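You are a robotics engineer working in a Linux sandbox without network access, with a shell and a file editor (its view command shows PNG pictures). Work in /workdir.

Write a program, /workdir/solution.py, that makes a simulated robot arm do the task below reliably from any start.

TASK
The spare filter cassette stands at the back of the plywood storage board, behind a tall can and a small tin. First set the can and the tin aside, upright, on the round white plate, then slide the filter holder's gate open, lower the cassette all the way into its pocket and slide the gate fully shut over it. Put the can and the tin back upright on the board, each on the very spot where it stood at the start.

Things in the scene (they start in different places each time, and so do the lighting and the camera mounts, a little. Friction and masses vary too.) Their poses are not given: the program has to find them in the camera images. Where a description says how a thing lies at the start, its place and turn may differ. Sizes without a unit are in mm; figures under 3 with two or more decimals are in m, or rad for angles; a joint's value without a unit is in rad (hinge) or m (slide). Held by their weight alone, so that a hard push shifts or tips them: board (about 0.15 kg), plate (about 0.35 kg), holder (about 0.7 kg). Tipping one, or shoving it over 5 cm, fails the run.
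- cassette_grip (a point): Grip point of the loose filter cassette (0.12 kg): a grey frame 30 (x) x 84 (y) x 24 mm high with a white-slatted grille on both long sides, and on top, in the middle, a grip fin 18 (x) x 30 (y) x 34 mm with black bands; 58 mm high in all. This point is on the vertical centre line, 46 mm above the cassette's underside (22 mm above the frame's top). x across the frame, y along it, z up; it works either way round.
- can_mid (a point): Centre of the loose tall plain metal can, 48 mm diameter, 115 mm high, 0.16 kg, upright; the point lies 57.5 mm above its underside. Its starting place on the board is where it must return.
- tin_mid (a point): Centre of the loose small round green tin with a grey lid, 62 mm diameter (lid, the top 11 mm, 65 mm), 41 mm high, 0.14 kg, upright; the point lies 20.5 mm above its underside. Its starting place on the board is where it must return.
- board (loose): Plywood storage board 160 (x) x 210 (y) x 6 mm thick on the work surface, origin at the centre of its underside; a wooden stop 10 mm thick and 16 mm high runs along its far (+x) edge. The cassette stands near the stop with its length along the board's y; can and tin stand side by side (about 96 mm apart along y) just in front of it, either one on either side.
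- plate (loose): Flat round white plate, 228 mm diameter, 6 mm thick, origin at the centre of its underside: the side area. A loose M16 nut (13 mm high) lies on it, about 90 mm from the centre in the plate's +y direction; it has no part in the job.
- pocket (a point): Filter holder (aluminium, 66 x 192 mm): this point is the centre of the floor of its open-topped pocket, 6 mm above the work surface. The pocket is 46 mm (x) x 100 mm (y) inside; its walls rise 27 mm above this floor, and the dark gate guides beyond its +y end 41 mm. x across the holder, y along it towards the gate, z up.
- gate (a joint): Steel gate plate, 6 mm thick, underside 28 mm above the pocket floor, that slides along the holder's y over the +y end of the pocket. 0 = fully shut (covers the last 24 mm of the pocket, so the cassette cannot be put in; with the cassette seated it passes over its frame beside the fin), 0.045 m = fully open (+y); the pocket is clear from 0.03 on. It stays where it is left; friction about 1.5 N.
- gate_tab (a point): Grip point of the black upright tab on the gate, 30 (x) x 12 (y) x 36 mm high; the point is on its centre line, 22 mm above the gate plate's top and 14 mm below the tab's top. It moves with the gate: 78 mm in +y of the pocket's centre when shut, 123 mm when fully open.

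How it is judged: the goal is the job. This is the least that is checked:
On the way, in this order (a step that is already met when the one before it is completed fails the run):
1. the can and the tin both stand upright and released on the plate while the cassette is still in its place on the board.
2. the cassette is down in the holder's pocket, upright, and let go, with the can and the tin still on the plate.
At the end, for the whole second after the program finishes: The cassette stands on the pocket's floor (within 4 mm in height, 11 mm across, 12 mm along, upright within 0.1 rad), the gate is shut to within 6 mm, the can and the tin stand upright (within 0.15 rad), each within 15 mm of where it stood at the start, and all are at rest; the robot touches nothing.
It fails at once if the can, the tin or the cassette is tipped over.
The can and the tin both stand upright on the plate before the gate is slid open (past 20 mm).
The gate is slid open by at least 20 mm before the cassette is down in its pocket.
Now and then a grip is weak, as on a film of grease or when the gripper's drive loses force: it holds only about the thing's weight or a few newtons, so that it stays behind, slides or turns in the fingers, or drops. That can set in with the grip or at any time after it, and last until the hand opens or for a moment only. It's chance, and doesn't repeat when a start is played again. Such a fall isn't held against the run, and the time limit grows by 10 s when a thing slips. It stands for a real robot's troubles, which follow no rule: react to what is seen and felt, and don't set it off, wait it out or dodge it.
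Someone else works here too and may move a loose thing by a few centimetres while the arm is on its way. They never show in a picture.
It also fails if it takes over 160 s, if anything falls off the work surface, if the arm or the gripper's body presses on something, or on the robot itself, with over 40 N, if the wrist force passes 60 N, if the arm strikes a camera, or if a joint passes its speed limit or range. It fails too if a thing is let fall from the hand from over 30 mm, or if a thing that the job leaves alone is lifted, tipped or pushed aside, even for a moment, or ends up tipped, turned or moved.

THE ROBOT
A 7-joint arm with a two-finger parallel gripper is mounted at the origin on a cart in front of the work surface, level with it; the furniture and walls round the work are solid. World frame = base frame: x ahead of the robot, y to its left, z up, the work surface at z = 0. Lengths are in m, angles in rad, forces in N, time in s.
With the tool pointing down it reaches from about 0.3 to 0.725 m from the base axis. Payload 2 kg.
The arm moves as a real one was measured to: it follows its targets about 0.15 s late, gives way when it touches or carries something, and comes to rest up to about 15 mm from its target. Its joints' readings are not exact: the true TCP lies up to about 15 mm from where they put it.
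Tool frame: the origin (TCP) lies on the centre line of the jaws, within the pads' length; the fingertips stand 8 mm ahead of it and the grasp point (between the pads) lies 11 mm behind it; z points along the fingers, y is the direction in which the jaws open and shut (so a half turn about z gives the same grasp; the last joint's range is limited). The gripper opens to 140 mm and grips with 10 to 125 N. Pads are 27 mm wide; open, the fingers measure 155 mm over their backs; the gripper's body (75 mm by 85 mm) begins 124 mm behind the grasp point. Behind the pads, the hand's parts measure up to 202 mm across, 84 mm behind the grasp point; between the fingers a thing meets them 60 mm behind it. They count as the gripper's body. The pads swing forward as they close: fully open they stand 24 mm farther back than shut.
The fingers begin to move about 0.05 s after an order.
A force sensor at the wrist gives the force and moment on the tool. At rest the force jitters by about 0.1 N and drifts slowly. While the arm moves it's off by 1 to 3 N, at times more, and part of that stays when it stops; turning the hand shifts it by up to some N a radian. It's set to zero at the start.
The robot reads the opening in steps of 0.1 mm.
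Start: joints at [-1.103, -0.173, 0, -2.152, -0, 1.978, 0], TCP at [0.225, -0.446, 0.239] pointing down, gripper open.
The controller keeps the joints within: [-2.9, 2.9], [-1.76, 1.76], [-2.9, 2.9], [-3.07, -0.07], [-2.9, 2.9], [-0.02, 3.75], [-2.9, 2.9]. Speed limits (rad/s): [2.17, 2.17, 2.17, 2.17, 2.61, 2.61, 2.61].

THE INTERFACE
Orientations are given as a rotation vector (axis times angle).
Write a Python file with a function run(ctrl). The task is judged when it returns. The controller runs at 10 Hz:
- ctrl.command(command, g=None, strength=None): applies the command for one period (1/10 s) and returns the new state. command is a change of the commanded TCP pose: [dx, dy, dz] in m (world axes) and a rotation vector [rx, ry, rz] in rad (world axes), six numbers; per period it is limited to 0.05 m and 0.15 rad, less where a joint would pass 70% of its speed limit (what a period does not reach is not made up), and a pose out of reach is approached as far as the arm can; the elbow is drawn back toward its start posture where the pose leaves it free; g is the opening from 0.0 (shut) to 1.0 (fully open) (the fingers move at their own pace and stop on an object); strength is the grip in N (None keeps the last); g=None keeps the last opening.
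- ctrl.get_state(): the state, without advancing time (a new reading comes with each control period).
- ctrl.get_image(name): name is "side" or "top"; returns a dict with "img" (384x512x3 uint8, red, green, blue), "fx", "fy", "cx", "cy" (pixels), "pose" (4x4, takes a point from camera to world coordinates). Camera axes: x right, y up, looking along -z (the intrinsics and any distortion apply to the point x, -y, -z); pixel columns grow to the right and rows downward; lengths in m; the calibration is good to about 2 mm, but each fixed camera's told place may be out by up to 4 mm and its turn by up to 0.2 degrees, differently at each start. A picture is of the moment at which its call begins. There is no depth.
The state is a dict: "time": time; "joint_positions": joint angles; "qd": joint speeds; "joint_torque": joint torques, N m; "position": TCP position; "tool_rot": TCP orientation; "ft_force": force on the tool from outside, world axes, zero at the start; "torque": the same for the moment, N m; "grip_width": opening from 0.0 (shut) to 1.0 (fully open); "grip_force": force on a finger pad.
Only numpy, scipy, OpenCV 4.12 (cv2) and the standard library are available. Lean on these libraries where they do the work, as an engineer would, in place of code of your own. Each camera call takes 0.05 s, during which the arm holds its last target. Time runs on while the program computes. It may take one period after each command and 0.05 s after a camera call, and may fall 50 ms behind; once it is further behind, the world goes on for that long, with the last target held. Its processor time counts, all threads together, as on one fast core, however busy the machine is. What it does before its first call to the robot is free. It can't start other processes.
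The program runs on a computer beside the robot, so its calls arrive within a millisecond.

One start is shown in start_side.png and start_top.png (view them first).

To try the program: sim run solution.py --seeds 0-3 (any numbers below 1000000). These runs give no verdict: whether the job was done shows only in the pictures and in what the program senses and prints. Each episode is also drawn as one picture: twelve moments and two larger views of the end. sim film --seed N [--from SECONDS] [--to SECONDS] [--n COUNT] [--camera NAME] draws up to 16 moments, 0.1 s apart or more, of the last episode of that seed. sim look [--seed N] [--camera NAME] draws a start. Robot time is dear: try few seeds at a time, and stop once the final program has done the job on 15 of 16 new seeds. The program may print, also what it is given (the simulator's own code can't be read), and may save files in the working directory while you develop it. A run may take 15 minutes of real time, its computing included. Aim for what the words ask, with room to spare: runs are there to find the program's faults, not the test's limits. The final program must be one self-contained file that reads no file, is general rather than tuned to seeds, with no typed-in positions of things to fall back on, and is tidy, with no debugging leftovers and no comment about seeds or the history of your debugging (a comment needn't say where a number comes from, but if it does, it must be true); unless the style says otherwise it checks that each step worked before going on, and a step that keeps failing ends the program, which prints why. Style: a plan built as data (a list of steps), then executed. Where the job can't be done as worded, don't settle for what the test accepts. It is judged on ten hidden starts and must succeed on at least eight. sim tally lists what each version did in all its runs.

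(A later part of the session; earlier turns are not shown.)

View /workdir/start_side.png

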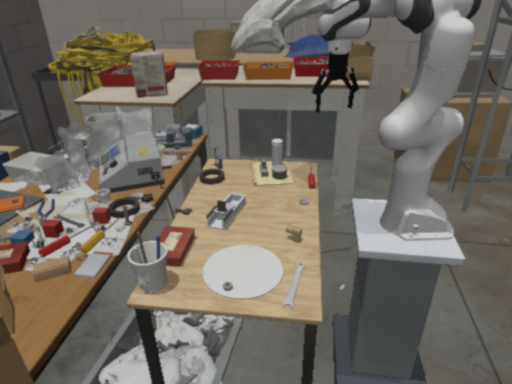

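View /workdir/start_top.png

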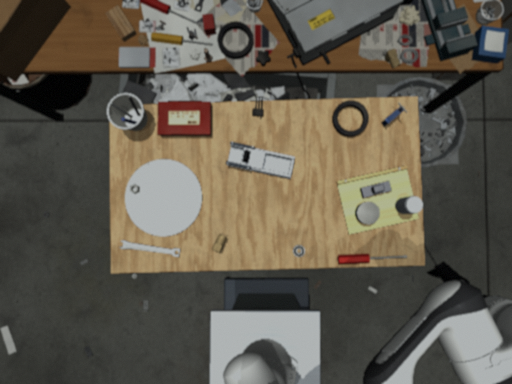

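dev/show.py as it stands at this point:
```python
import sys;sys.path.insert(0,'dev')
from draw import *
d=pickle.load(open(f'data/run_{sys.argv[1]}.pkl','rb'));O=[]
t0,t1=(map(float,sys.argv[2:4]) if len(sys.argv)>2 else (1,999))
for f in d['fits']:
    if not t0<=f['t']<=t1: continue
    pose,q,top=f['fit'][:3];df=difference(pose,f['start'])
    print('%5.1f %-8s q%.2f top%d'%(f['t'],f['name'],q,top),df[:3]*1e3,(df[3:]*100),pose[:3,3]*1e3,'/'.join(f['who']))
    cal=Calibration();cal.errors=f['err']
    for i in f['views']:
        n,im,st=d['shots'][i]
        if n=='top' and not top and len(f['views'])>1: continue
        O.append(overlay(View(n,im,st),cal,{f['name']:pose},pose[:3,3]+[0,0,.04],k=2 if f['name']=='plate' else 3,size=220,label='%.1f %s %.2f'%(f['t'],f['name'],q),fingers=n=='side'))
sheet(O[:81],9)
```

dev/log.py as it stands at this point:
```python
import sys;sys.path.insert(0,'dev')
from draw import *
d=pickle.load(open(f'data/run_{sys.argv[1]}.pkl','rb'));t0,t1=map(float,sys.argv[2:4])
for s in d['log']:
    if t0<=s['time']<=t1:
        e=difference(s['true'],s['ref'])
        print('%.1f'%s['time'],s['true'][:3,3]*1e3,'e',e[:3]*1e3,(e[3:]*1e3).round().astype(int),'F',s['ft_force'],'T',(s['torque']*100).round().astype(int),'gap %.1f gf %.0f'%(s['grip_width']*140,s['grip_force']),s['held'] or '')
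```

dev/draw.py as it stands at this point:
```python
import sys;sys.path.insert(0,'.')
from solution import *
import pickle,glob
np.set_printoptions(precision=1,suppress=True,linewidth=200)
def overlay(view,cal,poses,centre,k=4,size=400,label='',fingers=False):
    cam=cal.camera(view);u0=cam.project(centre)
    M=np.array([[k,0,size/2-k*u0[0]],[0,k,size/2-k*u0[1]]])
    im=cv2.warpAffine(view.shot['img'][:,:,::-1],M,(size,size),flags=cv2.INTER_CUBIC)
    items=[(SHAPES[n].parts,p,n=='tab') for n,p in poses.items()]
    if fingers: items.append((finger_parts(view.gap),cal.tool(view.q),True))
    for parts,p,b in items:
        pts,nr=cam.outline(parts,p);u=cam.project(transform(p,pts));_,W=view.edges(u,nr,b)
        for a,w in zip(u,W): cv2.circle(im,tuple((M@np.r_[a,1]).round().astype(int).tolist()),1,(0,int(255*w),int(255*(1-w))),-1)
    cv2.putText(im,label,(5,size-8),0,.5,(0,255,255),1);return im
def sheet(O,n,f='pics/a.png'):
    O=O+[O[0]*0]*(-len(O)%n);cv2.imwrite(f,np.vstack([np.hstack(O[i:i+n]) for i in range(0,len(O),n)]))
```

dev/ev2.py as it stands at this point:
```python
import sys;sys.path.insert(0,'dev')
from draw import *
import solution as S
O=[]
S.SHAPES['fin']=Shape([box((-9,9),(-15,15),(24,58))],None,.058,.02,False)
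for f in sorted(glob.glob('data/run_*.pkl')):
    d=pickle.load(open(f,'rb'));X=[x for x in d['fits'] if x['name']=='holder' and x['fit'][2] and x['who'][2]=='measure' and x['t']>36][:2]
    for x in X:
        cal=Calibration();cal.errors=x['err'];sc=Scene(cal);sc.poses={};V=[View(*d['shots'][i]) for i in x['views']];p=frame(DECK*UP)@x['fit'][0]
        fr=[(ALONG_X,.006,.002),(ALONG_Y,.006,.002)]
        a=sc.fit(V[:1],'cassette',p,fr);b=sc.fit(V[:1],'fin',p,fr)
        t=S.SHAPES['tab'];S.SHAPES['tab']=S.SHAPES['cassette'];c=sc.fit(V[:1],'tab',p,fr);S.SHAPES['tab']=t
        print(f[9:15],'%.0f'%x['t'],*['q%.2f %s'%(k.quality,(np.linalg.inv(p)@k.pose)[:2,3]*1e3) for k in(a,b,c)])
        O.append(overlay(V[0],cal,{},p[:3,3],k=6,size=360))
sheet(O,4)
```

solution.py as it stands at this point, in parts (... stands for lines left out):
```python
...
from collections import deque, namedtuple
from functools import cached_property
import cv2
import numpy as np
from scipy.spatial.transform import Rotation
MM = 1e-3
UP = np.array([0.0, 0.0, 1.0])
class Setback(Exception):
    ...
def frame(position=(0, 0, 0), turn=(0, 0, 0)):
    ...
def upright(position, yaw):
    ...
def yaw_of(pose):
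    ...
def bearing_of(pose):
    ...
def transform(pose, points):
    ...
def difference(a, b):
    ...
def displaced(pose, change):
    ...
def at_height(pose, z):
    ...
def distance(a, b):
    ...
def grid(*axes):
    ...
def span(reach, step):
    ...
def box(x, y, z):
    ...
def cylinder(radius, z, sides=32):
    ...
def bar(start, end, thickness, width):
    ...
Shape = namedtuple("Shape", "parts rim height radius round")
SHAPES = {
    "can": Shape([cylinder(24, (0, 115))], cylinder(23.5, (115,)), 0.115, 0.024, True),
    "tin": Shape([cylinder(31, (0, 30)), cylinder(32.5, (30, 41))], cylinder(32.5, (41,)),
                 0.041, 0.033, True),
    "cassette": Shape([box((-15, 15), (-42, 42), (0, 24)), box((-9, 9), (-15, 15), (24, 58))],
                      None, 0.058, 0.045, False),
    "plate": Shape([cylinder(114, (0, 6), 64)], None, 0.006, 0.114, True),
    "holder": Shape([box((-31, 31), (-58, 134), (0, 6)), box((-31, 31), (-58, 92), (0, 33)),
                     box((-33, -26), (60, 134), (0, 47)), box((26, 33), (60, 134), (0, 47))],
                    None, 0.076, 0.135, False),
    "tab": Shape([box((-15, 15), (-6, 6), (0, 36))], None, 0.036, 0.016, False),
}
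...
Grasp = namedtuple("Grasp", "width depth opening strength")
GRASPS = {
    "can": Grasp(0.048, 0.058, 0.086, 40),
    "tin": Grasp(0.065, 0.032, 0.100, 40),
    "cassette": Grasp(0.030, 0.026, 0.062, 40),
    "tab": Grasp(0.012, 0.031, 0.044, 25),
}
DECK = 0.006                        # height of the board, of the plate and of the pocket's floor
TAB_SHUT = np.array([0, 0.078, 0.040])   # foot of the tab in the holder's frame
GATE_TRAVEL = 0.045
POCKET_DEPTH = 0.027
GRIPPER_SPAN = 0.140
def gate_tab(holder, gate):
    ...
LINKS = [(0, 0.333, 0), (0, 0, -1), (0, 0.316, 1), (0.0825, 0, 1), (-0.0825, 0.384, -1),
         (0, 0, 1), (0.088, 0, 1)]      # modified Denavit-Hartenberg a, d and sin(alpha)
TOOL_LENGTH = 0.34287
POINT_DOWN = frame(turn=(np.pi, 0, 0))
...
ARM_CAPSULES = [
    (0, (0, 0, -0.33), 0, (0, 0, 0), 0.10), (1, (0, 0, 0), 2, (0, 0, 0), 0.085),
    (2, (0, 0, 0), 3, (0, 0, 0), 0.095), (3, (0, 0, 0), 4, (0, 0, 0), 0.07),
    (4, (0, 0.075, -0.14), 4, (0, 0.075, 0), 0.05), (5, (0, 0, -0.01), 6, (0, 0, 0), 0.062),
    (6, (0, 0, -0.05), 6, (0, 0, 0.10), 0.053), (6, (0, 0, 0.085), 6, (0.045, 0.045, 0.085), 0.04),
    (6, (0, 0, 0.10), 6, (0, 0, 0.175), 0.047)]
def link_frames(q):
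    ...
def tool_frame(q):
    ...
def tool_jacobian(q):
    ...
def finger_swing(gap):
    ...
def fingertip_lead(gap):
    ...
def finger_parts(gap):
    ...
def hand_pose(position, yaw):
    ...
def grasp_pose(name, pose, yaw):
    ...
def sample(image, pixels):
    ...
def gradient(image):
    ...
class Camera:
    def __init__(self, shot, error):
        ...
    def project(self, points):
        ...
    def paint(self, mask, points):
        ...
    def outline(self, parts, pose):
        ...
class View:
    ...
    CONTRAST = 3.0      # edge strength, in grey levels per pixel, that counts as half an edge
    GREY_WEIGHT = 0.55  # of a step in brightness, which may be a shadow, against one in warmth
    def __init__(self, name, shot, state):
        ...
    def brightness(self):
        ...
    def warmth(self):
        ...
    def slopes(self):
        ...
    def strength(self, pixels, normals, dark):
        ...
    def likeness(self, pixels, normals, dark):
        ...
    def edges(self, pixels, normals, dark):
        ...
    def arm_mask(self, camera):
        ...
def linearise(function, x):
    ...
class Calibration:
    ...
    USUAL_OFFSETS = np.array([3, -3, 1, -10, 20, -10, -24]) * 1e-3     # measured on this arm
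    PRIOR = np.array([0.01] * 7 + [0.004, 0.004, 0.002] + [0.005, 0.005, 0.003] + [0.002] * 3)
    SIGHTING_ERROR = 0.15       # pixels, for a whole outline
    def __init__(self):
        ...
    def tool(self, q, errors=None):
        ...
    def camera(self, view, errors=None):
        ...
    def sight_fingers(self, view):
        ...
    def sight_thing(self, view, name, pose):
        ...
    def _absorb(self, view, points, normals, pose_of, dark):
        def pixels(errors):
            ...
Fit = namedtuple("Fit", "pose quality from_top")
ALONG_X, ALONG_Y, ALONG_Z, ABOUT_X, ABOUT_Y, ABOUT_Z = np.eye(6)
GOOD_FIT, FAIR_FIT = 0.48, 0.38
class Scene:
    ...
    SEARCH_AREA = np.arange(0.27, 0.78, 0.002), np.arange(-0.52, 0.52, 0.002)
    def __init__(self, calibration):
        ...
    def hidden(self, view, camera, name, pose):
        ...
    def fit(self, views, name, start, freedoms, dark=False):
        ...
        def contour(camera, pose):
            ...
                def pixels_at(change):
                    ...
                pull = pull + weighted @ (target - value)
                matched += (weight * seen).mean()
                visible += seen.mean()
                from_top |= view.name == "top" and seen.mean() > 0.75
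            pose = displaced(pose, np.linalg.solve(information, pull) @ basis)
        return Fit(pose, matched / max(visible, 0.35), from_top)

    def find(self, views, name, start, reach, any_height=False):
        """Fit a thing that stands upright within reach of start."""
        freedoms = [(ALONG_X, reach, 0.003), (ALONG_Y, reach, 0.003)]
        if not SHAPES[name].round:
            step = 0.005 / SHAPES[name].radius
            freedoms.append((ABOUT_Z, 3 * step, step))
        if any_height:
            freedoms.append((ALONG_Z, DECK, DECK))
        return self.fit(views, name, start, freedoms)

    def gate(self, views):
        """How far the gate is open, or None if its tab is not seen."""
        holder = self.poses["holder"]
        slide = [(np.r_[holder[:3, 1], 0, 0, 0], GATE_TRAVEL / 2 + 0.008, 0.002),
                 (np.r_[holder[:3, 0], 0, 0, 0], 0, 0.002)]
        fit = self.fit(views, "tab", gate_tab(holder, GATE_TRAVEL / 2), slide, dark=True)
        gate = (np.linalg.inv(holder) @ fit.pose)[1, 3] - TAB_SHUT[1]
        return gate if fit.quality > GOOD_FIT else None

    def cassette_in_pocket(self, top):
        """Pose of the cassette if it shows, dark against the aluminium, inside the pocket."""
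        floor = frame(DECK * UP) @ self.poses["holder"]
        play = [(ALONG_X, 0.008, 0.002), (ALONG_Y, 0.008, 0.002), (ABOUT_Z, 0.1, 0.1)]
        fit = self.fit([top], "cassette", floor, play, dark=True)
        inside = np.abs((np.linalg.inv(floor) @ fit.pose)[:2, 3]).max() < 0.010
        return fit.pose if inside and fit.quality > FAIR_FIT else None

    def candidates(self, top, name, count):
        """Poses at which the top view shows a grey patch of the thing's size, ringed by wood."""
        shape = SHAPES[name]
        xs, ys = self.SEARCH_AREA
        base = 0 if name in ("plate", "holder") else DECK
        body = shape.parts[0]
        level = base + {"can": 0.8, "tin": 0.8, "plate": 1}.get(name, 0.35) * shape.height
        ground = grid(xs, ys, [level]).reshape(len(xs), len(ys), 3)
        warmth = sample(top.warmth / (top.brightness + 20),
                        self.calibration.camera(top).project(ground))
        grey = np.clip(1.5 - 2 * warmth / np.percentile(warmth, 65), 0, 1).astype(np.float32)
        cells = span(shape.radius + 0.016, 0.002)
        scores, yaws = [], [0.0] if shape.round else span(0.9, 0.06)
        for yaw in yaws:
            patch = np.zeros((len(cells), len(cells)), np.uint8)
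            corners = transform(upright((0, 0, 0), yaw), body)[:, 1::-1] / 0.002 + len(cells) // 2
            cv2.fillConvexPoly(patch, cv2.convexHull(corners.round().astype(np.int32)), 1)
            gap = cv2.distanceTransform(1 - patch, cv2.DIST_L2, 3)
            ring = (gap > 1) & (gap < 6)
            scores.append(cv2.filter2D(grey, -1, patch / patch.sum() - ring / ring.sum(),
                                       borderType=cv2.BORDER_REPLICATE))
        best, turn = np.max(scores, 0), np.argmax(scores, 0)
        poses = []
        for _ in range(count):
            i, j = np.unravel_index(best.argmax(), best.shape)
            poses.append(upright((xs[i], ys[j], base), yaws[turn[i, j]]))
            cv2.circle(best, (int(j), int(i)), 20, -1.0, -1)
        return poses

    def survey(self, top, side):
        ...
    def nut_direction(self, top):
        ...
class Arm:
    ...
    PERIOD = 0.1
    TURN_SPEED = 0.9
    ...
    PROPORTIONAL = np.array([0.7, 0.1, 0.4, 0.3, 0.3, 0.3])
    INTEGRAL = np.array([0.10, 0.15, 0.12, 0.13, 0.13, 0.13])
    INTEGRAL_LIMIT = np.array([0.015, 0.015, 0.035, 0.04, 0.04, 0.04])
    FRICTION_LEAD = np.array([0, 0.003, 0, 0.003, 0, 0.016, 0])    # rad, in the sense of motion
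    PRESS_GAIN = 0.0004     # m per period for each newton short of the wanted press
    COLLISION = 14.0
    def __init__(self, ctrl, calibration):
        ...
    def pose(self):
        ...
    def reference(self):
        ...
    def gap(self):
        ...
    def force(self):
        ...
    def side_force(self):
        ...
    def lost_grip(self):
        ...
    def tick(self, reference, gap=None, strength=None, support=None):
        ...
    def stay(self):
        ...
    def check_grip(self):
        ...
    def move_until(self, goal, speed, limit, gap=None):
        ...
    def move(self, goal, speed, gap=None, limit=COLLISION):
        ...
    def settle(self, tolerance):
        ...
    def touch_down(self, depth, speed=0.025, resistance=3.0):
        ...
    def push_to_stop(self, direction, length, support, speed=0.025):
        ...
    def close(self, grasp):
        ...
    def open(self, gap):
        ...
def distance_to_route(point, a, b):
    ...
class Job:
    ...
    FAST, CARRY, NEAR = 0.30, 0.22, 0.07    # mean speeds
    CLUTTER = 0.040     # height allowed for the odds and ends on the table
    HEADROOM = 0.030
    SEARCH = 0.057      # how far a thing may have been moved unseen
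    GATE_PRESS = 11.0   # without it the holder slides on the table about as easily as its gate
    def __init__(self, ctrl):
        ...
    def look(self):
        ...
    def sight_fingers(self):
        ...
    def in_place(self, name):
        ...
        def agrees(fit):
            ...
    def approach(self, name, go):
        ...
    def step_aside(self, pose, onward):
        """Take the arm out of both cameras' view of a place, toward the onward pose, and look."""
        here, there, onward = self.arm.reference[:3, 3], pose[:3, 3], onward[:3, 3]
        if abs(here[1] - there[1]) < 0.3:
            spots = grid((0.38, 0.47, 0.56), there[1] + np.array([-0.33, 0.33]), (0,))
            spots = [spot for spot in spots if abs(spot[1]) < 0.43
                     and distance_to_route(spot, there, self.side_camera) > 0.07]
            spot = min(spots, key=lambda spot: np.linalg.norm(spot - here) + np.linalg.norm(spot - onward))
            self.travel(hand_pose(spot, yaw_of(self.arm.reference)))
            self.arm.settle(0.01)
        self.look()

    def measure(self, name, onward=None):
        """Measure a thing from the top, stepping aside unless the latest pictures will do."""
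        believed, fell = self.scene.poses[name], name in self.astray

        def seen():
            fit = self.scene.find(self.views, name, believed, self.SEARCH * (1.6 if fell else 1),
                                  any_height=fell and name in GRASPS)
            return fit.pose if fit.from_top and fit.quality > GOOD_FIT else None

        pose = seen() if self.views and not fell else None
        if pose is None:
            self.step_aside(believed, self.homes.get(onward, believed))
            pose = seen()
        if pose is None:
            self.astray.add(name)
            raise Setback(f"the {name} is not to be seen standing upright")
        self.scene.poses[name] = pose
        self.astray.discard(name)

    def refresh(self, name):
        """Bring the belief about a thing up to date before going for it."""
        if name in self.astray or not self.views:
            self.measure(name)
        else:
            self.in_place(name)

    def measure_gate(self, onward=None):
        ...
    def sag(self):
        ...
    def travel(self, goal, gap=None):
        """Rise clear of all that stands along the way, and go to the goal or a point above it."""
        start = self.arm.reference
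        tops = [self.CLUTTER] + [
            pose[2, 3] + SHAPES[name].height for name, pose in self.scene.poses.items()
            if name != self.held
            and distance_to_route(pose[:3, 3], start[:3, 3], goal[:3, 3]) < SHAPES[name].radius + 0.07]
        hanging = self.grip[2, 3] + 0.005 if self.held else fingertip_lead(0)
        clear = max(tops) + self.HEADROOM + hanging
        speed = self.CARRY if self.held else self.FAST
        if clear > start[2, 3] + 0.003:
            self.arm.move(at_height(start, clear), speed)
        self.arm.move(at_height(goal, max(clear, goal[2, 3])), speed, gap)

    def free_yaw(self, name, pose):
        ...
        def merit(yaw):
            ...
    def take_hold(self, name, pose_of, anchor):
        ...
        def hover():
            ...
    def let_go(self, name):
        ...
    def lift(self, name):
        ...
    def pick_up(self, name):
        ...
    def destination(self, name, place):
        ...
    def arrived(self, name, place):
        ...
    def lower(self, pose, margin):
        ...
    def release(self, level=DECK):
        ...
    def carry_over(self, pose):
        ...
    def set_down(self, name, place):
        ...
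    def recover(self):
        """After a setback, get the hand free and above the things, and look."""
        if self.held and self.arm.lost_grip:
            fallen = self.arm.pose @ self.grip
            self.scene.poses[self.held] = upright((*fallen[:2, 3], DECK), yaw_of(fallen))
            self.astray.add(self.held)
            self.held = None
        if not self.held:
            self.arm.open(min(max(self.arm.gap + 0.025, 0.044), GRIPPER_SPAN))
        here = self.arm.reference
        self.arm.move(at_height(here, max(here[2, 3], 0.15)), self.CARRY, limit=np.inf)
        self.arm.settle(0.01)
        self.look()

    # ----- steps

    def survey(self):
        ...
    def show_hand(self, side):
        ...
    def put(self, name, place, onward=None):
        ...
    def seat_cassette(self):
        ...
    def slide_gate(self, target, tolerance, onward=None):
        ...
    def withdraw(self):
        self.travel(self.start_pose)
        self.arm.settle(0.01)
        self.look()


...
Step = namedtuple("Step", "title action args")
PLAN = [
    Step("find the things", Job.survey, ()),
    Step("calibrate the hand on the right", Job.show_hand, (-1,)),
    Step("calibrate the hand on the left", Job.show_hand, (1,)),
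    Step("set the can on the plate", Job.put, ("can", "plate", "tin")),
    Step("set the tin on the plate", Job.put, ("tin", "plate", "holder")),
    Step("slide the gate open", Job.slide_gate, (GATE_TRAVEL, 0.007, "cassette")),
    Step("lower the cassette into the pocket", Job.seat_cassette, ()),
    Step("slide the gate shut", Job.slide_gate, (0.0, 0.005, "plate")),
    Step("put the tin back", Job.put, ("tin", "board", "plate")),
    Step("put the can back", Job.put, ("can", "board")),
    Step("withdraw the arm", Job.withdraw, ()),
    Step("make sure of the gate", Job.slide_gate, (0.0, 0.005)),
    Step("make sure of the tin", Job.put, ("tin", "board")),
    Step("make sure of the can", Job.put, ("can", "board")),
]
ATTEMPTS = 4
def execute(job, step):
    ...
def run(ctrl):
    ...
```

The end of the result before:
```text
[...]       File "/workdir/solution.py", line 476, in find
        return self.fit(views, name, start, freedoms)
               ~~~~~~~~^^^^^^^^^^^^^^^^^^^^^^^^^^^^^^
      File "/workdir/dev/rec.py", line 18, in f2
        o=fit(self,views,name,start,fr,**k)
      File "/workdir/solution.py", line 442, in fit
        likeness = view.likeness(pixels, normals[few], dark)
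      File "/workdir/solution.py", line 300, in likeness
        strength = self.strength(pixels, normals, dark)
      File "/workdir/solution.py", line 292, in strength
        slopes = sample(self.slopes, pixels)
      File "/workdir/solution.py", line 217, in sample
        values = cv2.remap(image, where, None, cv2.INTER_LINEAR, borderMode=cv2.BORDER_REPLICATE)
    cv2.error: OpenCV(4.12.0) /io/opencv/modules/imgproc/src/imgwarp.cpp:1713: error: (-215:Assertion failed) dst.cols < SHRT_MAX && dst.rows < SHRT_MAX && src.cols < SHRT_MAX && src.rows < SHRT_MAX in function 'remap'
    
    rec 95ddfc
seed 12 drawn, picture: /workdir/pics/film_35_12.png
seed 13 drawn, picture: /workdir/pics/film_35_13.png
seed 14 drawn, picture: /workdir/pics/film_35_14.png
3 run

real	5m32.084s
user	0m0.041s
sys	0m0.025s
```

```bash
cd /workdir; wc -l solution.py; python3 dev/show.py b26cec 67 74; cp pics/a.png pics/b.png; python3 dev/show.py 95ddfc 52 69;python3 dev/show.py 3a3775 14 18; sim film --seed 13 --from 14.2 --to 17 --n 9 --camera side; python3 dev/log.py 3a3775 14 15.2 | cut -c1-140
```

View /workdir/pics/film_35_13.png

View /workdir/pics/b.png

```text
1122 solution.py
 67.6 holder   q0.79 top1 [-0.1  0.9  0. ] [ 0.   0.  -1.1] [561.6 -25.7   0. ] find/seen/measure
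 67.6 tab      q0.96 top1 [-1.5 21.1  0. ] [0. 0. 0.] [559.9  95.9  40. ] gate/measure_gate/slide_gate
 67.6 cassette q0.75 top0 [ 7.8 -0.1  0. ] [ 0.  0. -6.] [ 576.2 -224.9    6. ] find/in_place/refresh
 67.6 cassette q0.76 top1 [ 7.8 -0.   0. ] [ 0.   0.  -5.6] [ 576.1 -224.8    6. ] find/in_place/refresh
 69.4 cassette q0.71 top0 [9.1 1.5 0. ] [ 0.   0.  -0.6] [ 577.4 -223.2    6. ] find/in_place/approach
 69.4 cassette q0.57 top0 [ 7.4 -0.3  0. ] [ 0.  0. -6.] [ 575.7 -225.     6. ] find/in_place/approach
 69.4 cassette q0.71 top0 [9.1 1.5 0. ] [ 0.   0.  -0.6] [ 577.4 -223.2    6. ] find/seen/measure
 72.3 cassette q0.76 top1 [8.  1.7 0. ] [ 0.   0.  -6.1] [ 576.4 -223.     6. ] find/seen/measure
 52.7 holder   q0.80 top1 [-0.4  1.6  0. ] [ 0.   0.  -1.5] [545.3  22.8   0. ] find/seen/measure
 52.7 tab      q0.71 top1 [ 4.  23.3  0. ] [0. 0. 0.] [573.4 143.7  40. ] gate/measure_gate/slide_gate
 52.7 cassette q0.79 top0 [-1.1 -0.1  0. ] [ 0.   0.  -0.7] [507.7 326.    6. ] find/in_place/refresh
 54.4 cassette q0.76 top0 [-1.   0.4  0. ] [ 0.  0. -2.] [507.8 326.5   6. ] find/in_place/approach
 57.5 cassette q0.40 top0 [-4.2  0.   1.4] [0. 0. 0.] [504.6 323.1  31.3] sag/pick_up/seat_cassette
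 57.5 cassette q0.72 top0 [-7.5  0.  -1.1] [0. 0. 0.] [501.3 323.1  15.8] sag/pick_up/seat_cassette
 60.0 cassette q0.80 top0 [-7.4 -1.2  0. ] [ 0.   0.  -0.2] [499.  323.6   6. ] find/in_place/approach
 60.0 cassette q0.80 top0 [-7.4 -1.3  0. ] [ 0.   0.  -0.1] [499.  323.6   6. ] find/in_place/approach
 60.0 cassette q0.80 top0 [-7.4 -1.2  0. ] [ 0.   0.  -0.2] [499.  323.6   6. ] find/seen/measure
 62.7 cassette q0.79 top1 [-6.4 -1.7  0. ] [ 0.   0.  -1.1] [500.  323.1   6. ] find/seen/measure
 64.6 cassette q0.73 top0 [-0.7  0.5  0. ] [ 0.   0.  -0.7] [499.3 323.6   6. ] find/in_place/approach
 17.7 can      q0.47 top1 [90.2 85.7  5.2] [0. 0. 0.] [542.1  41.6  11.2] find/seen/measure
picture: /workdir/pics/part_1_13.png
14.0 [ 492.5 -291.4  171.9] e [  5.8 -11.7  -3.3] [16 15  7] F [ 0.9 -0.7 -0.9] T [-18  -3   1] gap 46.6 gf 40 can
14.1 [ 488.1 -268.6  173.9] e [  4.5 -10.1  -1.3] [19 20  9] F [-0.8 -0.9 -1.4] T [-11  -1   2] gap 46.6 gf 40 can
14.2 [ 485.6 -245.3  174.5] e [  5.4 -10.4  -0.7] [19 21 12] F [ 0.3  0.6 -2.6] T [-13 -10   1] gap 46.6 gf 40 can
14.3 [ 482.7 -220.4  173.4] e [  6.2 -11.1  -1.8] [18 24 15] F [-0.2 -0.7 -2.8] T [-13 -10   2] gap 46.6 gf 40 can
14.4 [ 479.  -194.   172.2] e [  6.4 -12.   -3. ] [16 27 17] F [ 0.9 -0.4 -1.3] T [-12 -11  -1] gap 46.6 gf 40 can
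14.5 [ 474.8 -166.3  172. ] e [  6.3 -13.1  -3.2] [10 30 20] F [0.4 0.2 0.2] T [-7 -9  0] gap 50.9 gf 0 can
14.6 [ 470.6 -137.8  173.6] e [  6.4 -14.7  -1.6] [ 1 30 24] F [ 3.  -1.8 -1. ] T [ -8 -10   2] gap 51.0 gf 0 can
14.7 [ 465.8 -107.4  174.9] e [  6.1 -15.2  -0.3] [-4 29 26] F [ 0.5 -0.  -0.3] T [-4 -9  1] gap 51.0 gf 0 can
14.8 [460.6 -75.6 175.1] e [  5.4 -15.   -0.1] [-7 28 28] F [ 0.6 -0.  -0.9] T [-2 -7  1] gap 41.1 gf 0 can
14.9 [455.4 -43.5 174.8] e [  4.8 -14.8  -0.4] [-9 26 29] F [ 0.1 -0.9 -0.1] T [ -1 -10   1] gap 16.2 gf 0 can
15.0 [449.7 -12.4 174.5] e [-5.7 31.  -0.3] [-2  0  1] F [ 1.3  6.1 -1.3] T [79  2  0] gap 13.6 gf 0 
15.1 [449.1 -10.9 176.5] e [-6.3 32.6  1.7] [-7 -5  4] F [-0.9  5.5  0.2] T [79 -8  2] gap 38.5 gf 0 
15.2 [452.5 -38.6 179. ] e [-2.9  4.8  4.1] [ -3 -10 -14] F [-1.2 -3.4 -0.9] T [-26  -6  -2] gap 43.9 gf 0
```

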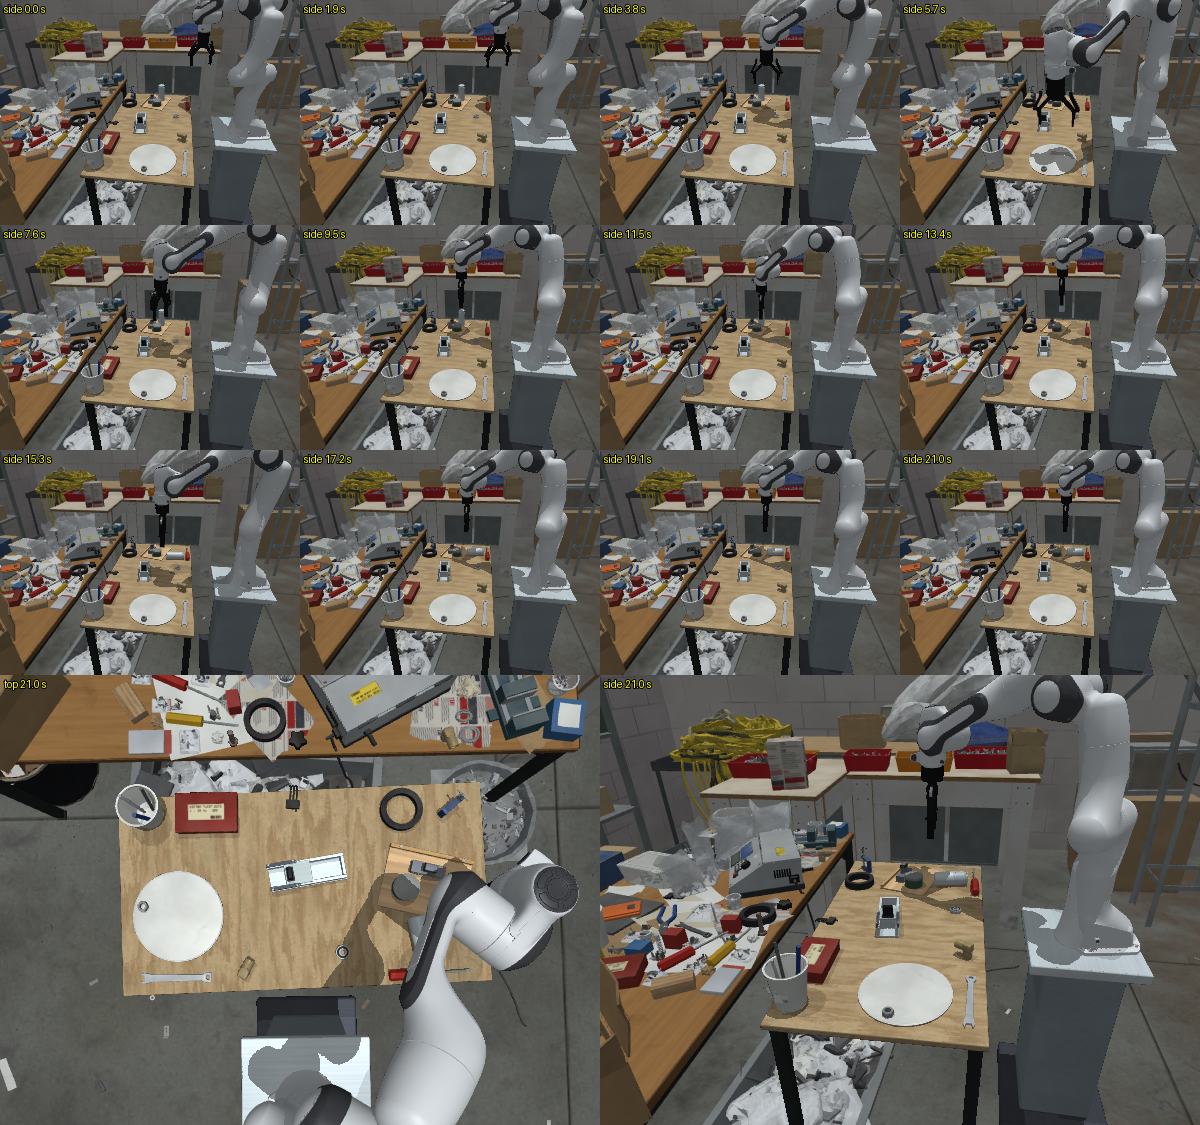

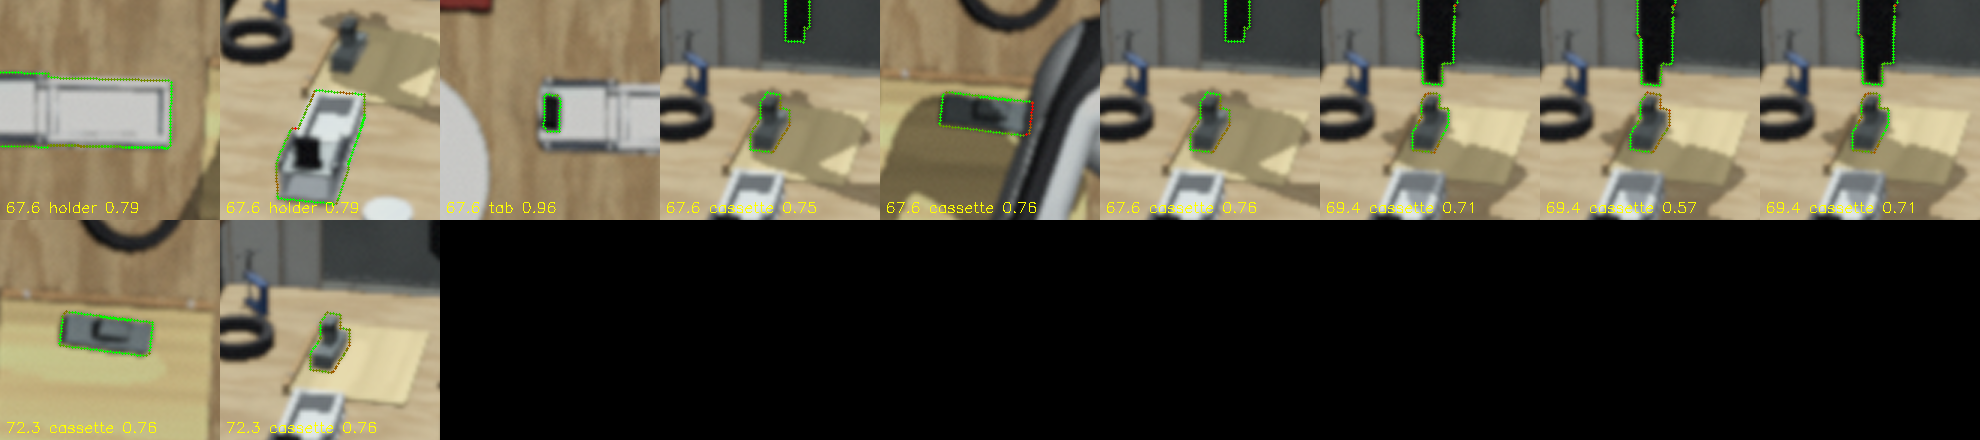

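```bash
cd /workdir; python3 - <<'E'
s=open('solution.py').read()
def rep(a,b,n=1):
    global s
    assert s.count(a)==n,(s.count(a),a); s=s.replace(a,b)
def between(a,b,new):
    global s
    i=s.index(a);j=s.index(b,i);s=s[:i]+new+s[j:]
between("    def find(self","    def gate(self",'''    def find(self, views, name, start, reach):
        """Fit a thing that stands upright within reach of start."""
        def around(pose, reach, turn):
            freedoms = [(ALONG_X, reach, 0.003), (ALONG_Y, reach, 0.003)]
            if not SHAPES[name].round:
                freedoms.append((ABOUT_Z, turn, 0.005 / SHAPES[name].radius))
            return self.fit(views, name, pose, freedoms)

        fit = around(start, reach, 0.11)
        moved = distance(fit.pose, start) > 0.004 or fit.quality < 0.65
        if moved and reach > 0.02 and not SHAPES[name].round:
            fit = max(fit, around(fit.pose, 0.024, 0.45), key=lambda fit: fit.quality)
        return fit

    def seek(self, views, name):
        """Search the whole table for a thing that has fallen or gone missing."""
        believed = self.poses[name]
        fits = [self.find(views, name, believed, 0.075)] + [
            self.find(views, name, start, 0.012) for start in self.candidates(views[0], name, 6, np.pi / 2)]
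        others = [self.poses[other] for other in ("can", "tin", "cassette") if other != name]
        if name in GRASPS:
            fits = [fit for fit in fits if all(distance(fit.pose, other) > 0.03 for other in others)]
        best = max(fits, key=lambda fit: fit.quality, default=Fit(believed, 0, False))
        if name not in GRASPS:
            return best
        on_holder = distance(best.pose, self.poses["holder"]) < 0.08
        levels = [0, DECK] + [DECK + POCKET_DEPTH] * bool(on_holder)
        return max((self.find(views, name, at_height(best.pose, level), 0.009) for level in levels),
                   key=lambda fit: fit.quality)

''')
rep("def candidates(self, top, name, count):","def candidates(self, top, name, count, turn=0.9):")
rep("span(0.9, 0.06)","span(turn, 0.06)")
between("    def measure(self","    def refresh(",'''    def measure(self, name, onward=None):
        """Measure a thing from the top, moving the arm away unless the latest pictures will do."""
        believed = self.scene.poses[name]

        def usable(fit):
            return fit is not None and fit.from_top and fit.quality > GOOD_FIT

        if name in self.astray:
            self.withdraw()
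            fit = self.scene.seek(self.views, name)
        else:
            fit = self.scene.find(self.views, name, believed, self.SEARCH) if self.views else None
            if not usable(fit):
                self.step_aside(believed, self.homes.get(onward, believed))
                fit = self.scene.find(self.views, name, believed, self.SEARCH)
        if not usable(fit):
            self.astray.add(name)
            raise Setback(f"the {name} is not to be seen standing upright")
        self.scene.poses[name] = fit.pose
        self.astray.discard(name)

''')
rep('''            self.arm.move(at_height(start, clear), speed)
''','''            self.arm.move(at_height(start, clear), speed)
            if self.held:
                self.arm.settle(0.005)
''')
rep('''        self.travel(self.start_pose)
''','''        """Take the arm back to where it started, out of both cameras' view of the table."""
        self.travel(self.start_pose)
''')
rep('''        self.arm.settle(0.01)
        self.look()

    # ----- steps''','''        self.arm.settle(0.01)
        self.look()
        if "holder" in self.scene.poses:
            self.in_place("holder")

    # ----- steps''')
open('solution.py','w').write(s)
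E
cat > dev/t13.py <<'E'
import sys;sys.path.insert(0,'dev')
from draw import *
import time
for f in sorted(glob.glob('data/run_*.pkl')):
    d=pickle.load(open(f,'rb'));X=[x for x in d['fits'] if x['name']=='holder' and x['t']>1 and x['fit'][2]]
    if not X: continue
    x=X[0];cal=Calibration();cal.errors=x['err'];sc=Scene(cal);sc.poses=dict(x['poses']);V=[View(*d['shots'][i]) for i in x['views']]
    df=difference(x['fit'][0],d['homes']['holder']);o=''
    for ch in([.03,.02,0,0,0,.3],[-.03,.025,0,0,0,-.35],[0,-.04,0,0,0,.2]):
        t=time.process_time();r=sc.find(V,'holder',displaced(x['fit'][0],np.array(ch)),.057);e=difference(r.pose,x['fit'][0]);o+=' | q%.2f %.1fmm %.3f %.2fs'%(r.quality,np.linalg.norm(e[:3])*1e3,e[5],time.process_time()-t)
    # table-wide search from a wrong belief, on the start pictures
    V=[View(*s) for s in d['shots'][:2]];o2=''
    for n in('can','tin','cassette','holder'):
        sc.poses=dict(d['homes']);sc.poses[n]=upright((.42,.0,d['homes'][n][2,3]),0);r=sc.seek(V,n);o2+=' %s %.2f %.0f z%.0f'%(n[:3],r.quality,distance(r.pose,d['homes'][n])*1e3,r.pose[2,3]*1e3)
    print(f[9:15],df[:2]*1e3,'%.2f'%df[5],o,o2)
E
OMP_NUM_THREADS=1 python3 dev/t13.py
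```

```text
122836 [-0.4  0. ] -0.00  | q0.78 0.0mm -0.000 1.07s | q0.79 0.0mm 0.000 0.65s | q0.78 0.0mm 0.000 0.60s  can 0.74 0 z6 tin 0.76 0 z6 cas 0.86 0 z6 hol 0.77 0 z0
3d4ee8 [-0.1  0.3] 0.00  | q0.79 0.1mm 0.001 0.49s | q0.79 0.1mm 0.001 0.44s | q0.79 0.1mm 0.001 0.51s  can 0.78 0 z6 tin 0.76 0 z6 cas 0.78 0 z6 hol 0.80 0 z0
45e1fb [0.8 1.5] 0.01  | q0.73 2.0mm -0.007 0.56s | q0.73 2.0mm -0.008 0.45s | q0.73 1.9mm -0.007 0.40s  can 0.77 0 z6 tin 0.70 0 z6 cas 0.81 0 z6 hol 0.81 2 z0
4a7d31 [-0.8  3.1] -0.01  | q0.73 0.1mm -0.001 0.56s | q0.73 0.2mm -0.002 0.61s | q0.72 0.1mm -0.001 0.53s  can 0.83 0 z6 tin 0.86 2 z0 cas 0.84 0 z6 hol 0.78 0 z0
5c8368 [0.1 1.2] -0.00  | q0.79 0.0mm 0.000 0.61s | q0.79 0.0mm 0.000 0.53s | q0.79 0.0mm -0.000 0.49s  can 0.77 0 z6 tin 0.84 0 z6 cas 0.80 0 z6 hol 0.79 0 z0
90043f [ 9.1 12.6] 0.00  | q0.80 0.1mm 0.000 0.48s | q0.80 0.0mm 0.000 0.41s | q0.80 0.0mm 0.000 0.30s  can 0.84 0 z6 tin 0.67 0 z6 cas 0.82 0 z6 hol 0.83 0 z0
95ddfc [-0.4  1.6] -0.01  | q0.81 0.0mm 0.000 0.51s | q0.80 0.0mm -0.000 0.52s | q0.80 0.0mm 0.000 0.56s  can 0.79 0 z6 tin 0.71 0 z6 cas 0.74 0 z6 hol 0.80 0 z0
b26cec [0.  0.9] -0.01  | q0.79 0.0mm 0.000 0.40s | q0.78 0.0mm 0.000 0.39s | q0.79 0.0mm -0.000 0.44s  can 0.80 0 z6 tin 0.78 0 z6 cas 0.76 0 z6 hol 0.78 0 z0
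beed2e [-12.5  21.1] 0.01  | q0.84 0.4mm 0.003 0.57s | q0.84 0.4mm 0.003 0.51s | q0.83 0.4mm 0.003 0.48s  can 0.69 0 z6 tin 0.77 1 z0 cas 0.83 0 z6 hol 0.84 0 z0
d6fdb2 [-19.6 -10.7] -0.00  | q0.76 0.0mm 0.000 0.49s | q0.76 0.0mm 0.000 0.35s | q0.75 0.0mm -0.000 0.33s  can 0.78 0 z6 tin 0.80 0 z6 cas 0.78 0 z6 hol 0.74 0 z0
e06492 [0.3 0.8] 0.00  | q0.80 0.1mm 0.000 0.57s | q0.80 0.0mm 0.000 0.51s | q0.80 0.0mm 0.000 0.46s  can 0.79 0 z6 tin 0.70 0 z6 cas 0.82 0 z6 hol 0.86 0 z0
e8fa86 [0.  0.5] 0.00  | q0.71 16.5mm -0.001 0.51s | q0.52 62.0mm -0.000 0.47s | q0.83 0.1mm 0.001 0.44s  can 0.79 0 z6 tin 0.84 0 z6 cas 0.84 0 z6 hol 0.81 0 z0
ffe44b [16.8 -8.8] 0.00  | q0.82 0.3mm 0.000 0.43s | q0.82 0.3mm 0.000 0.58s | q0.82 0.3mm 0.000 0.47s  can 0.78 0 z6 tin 0.71 0 z6 cas 0.81 0 z6 hol 0.86 0 z0
```

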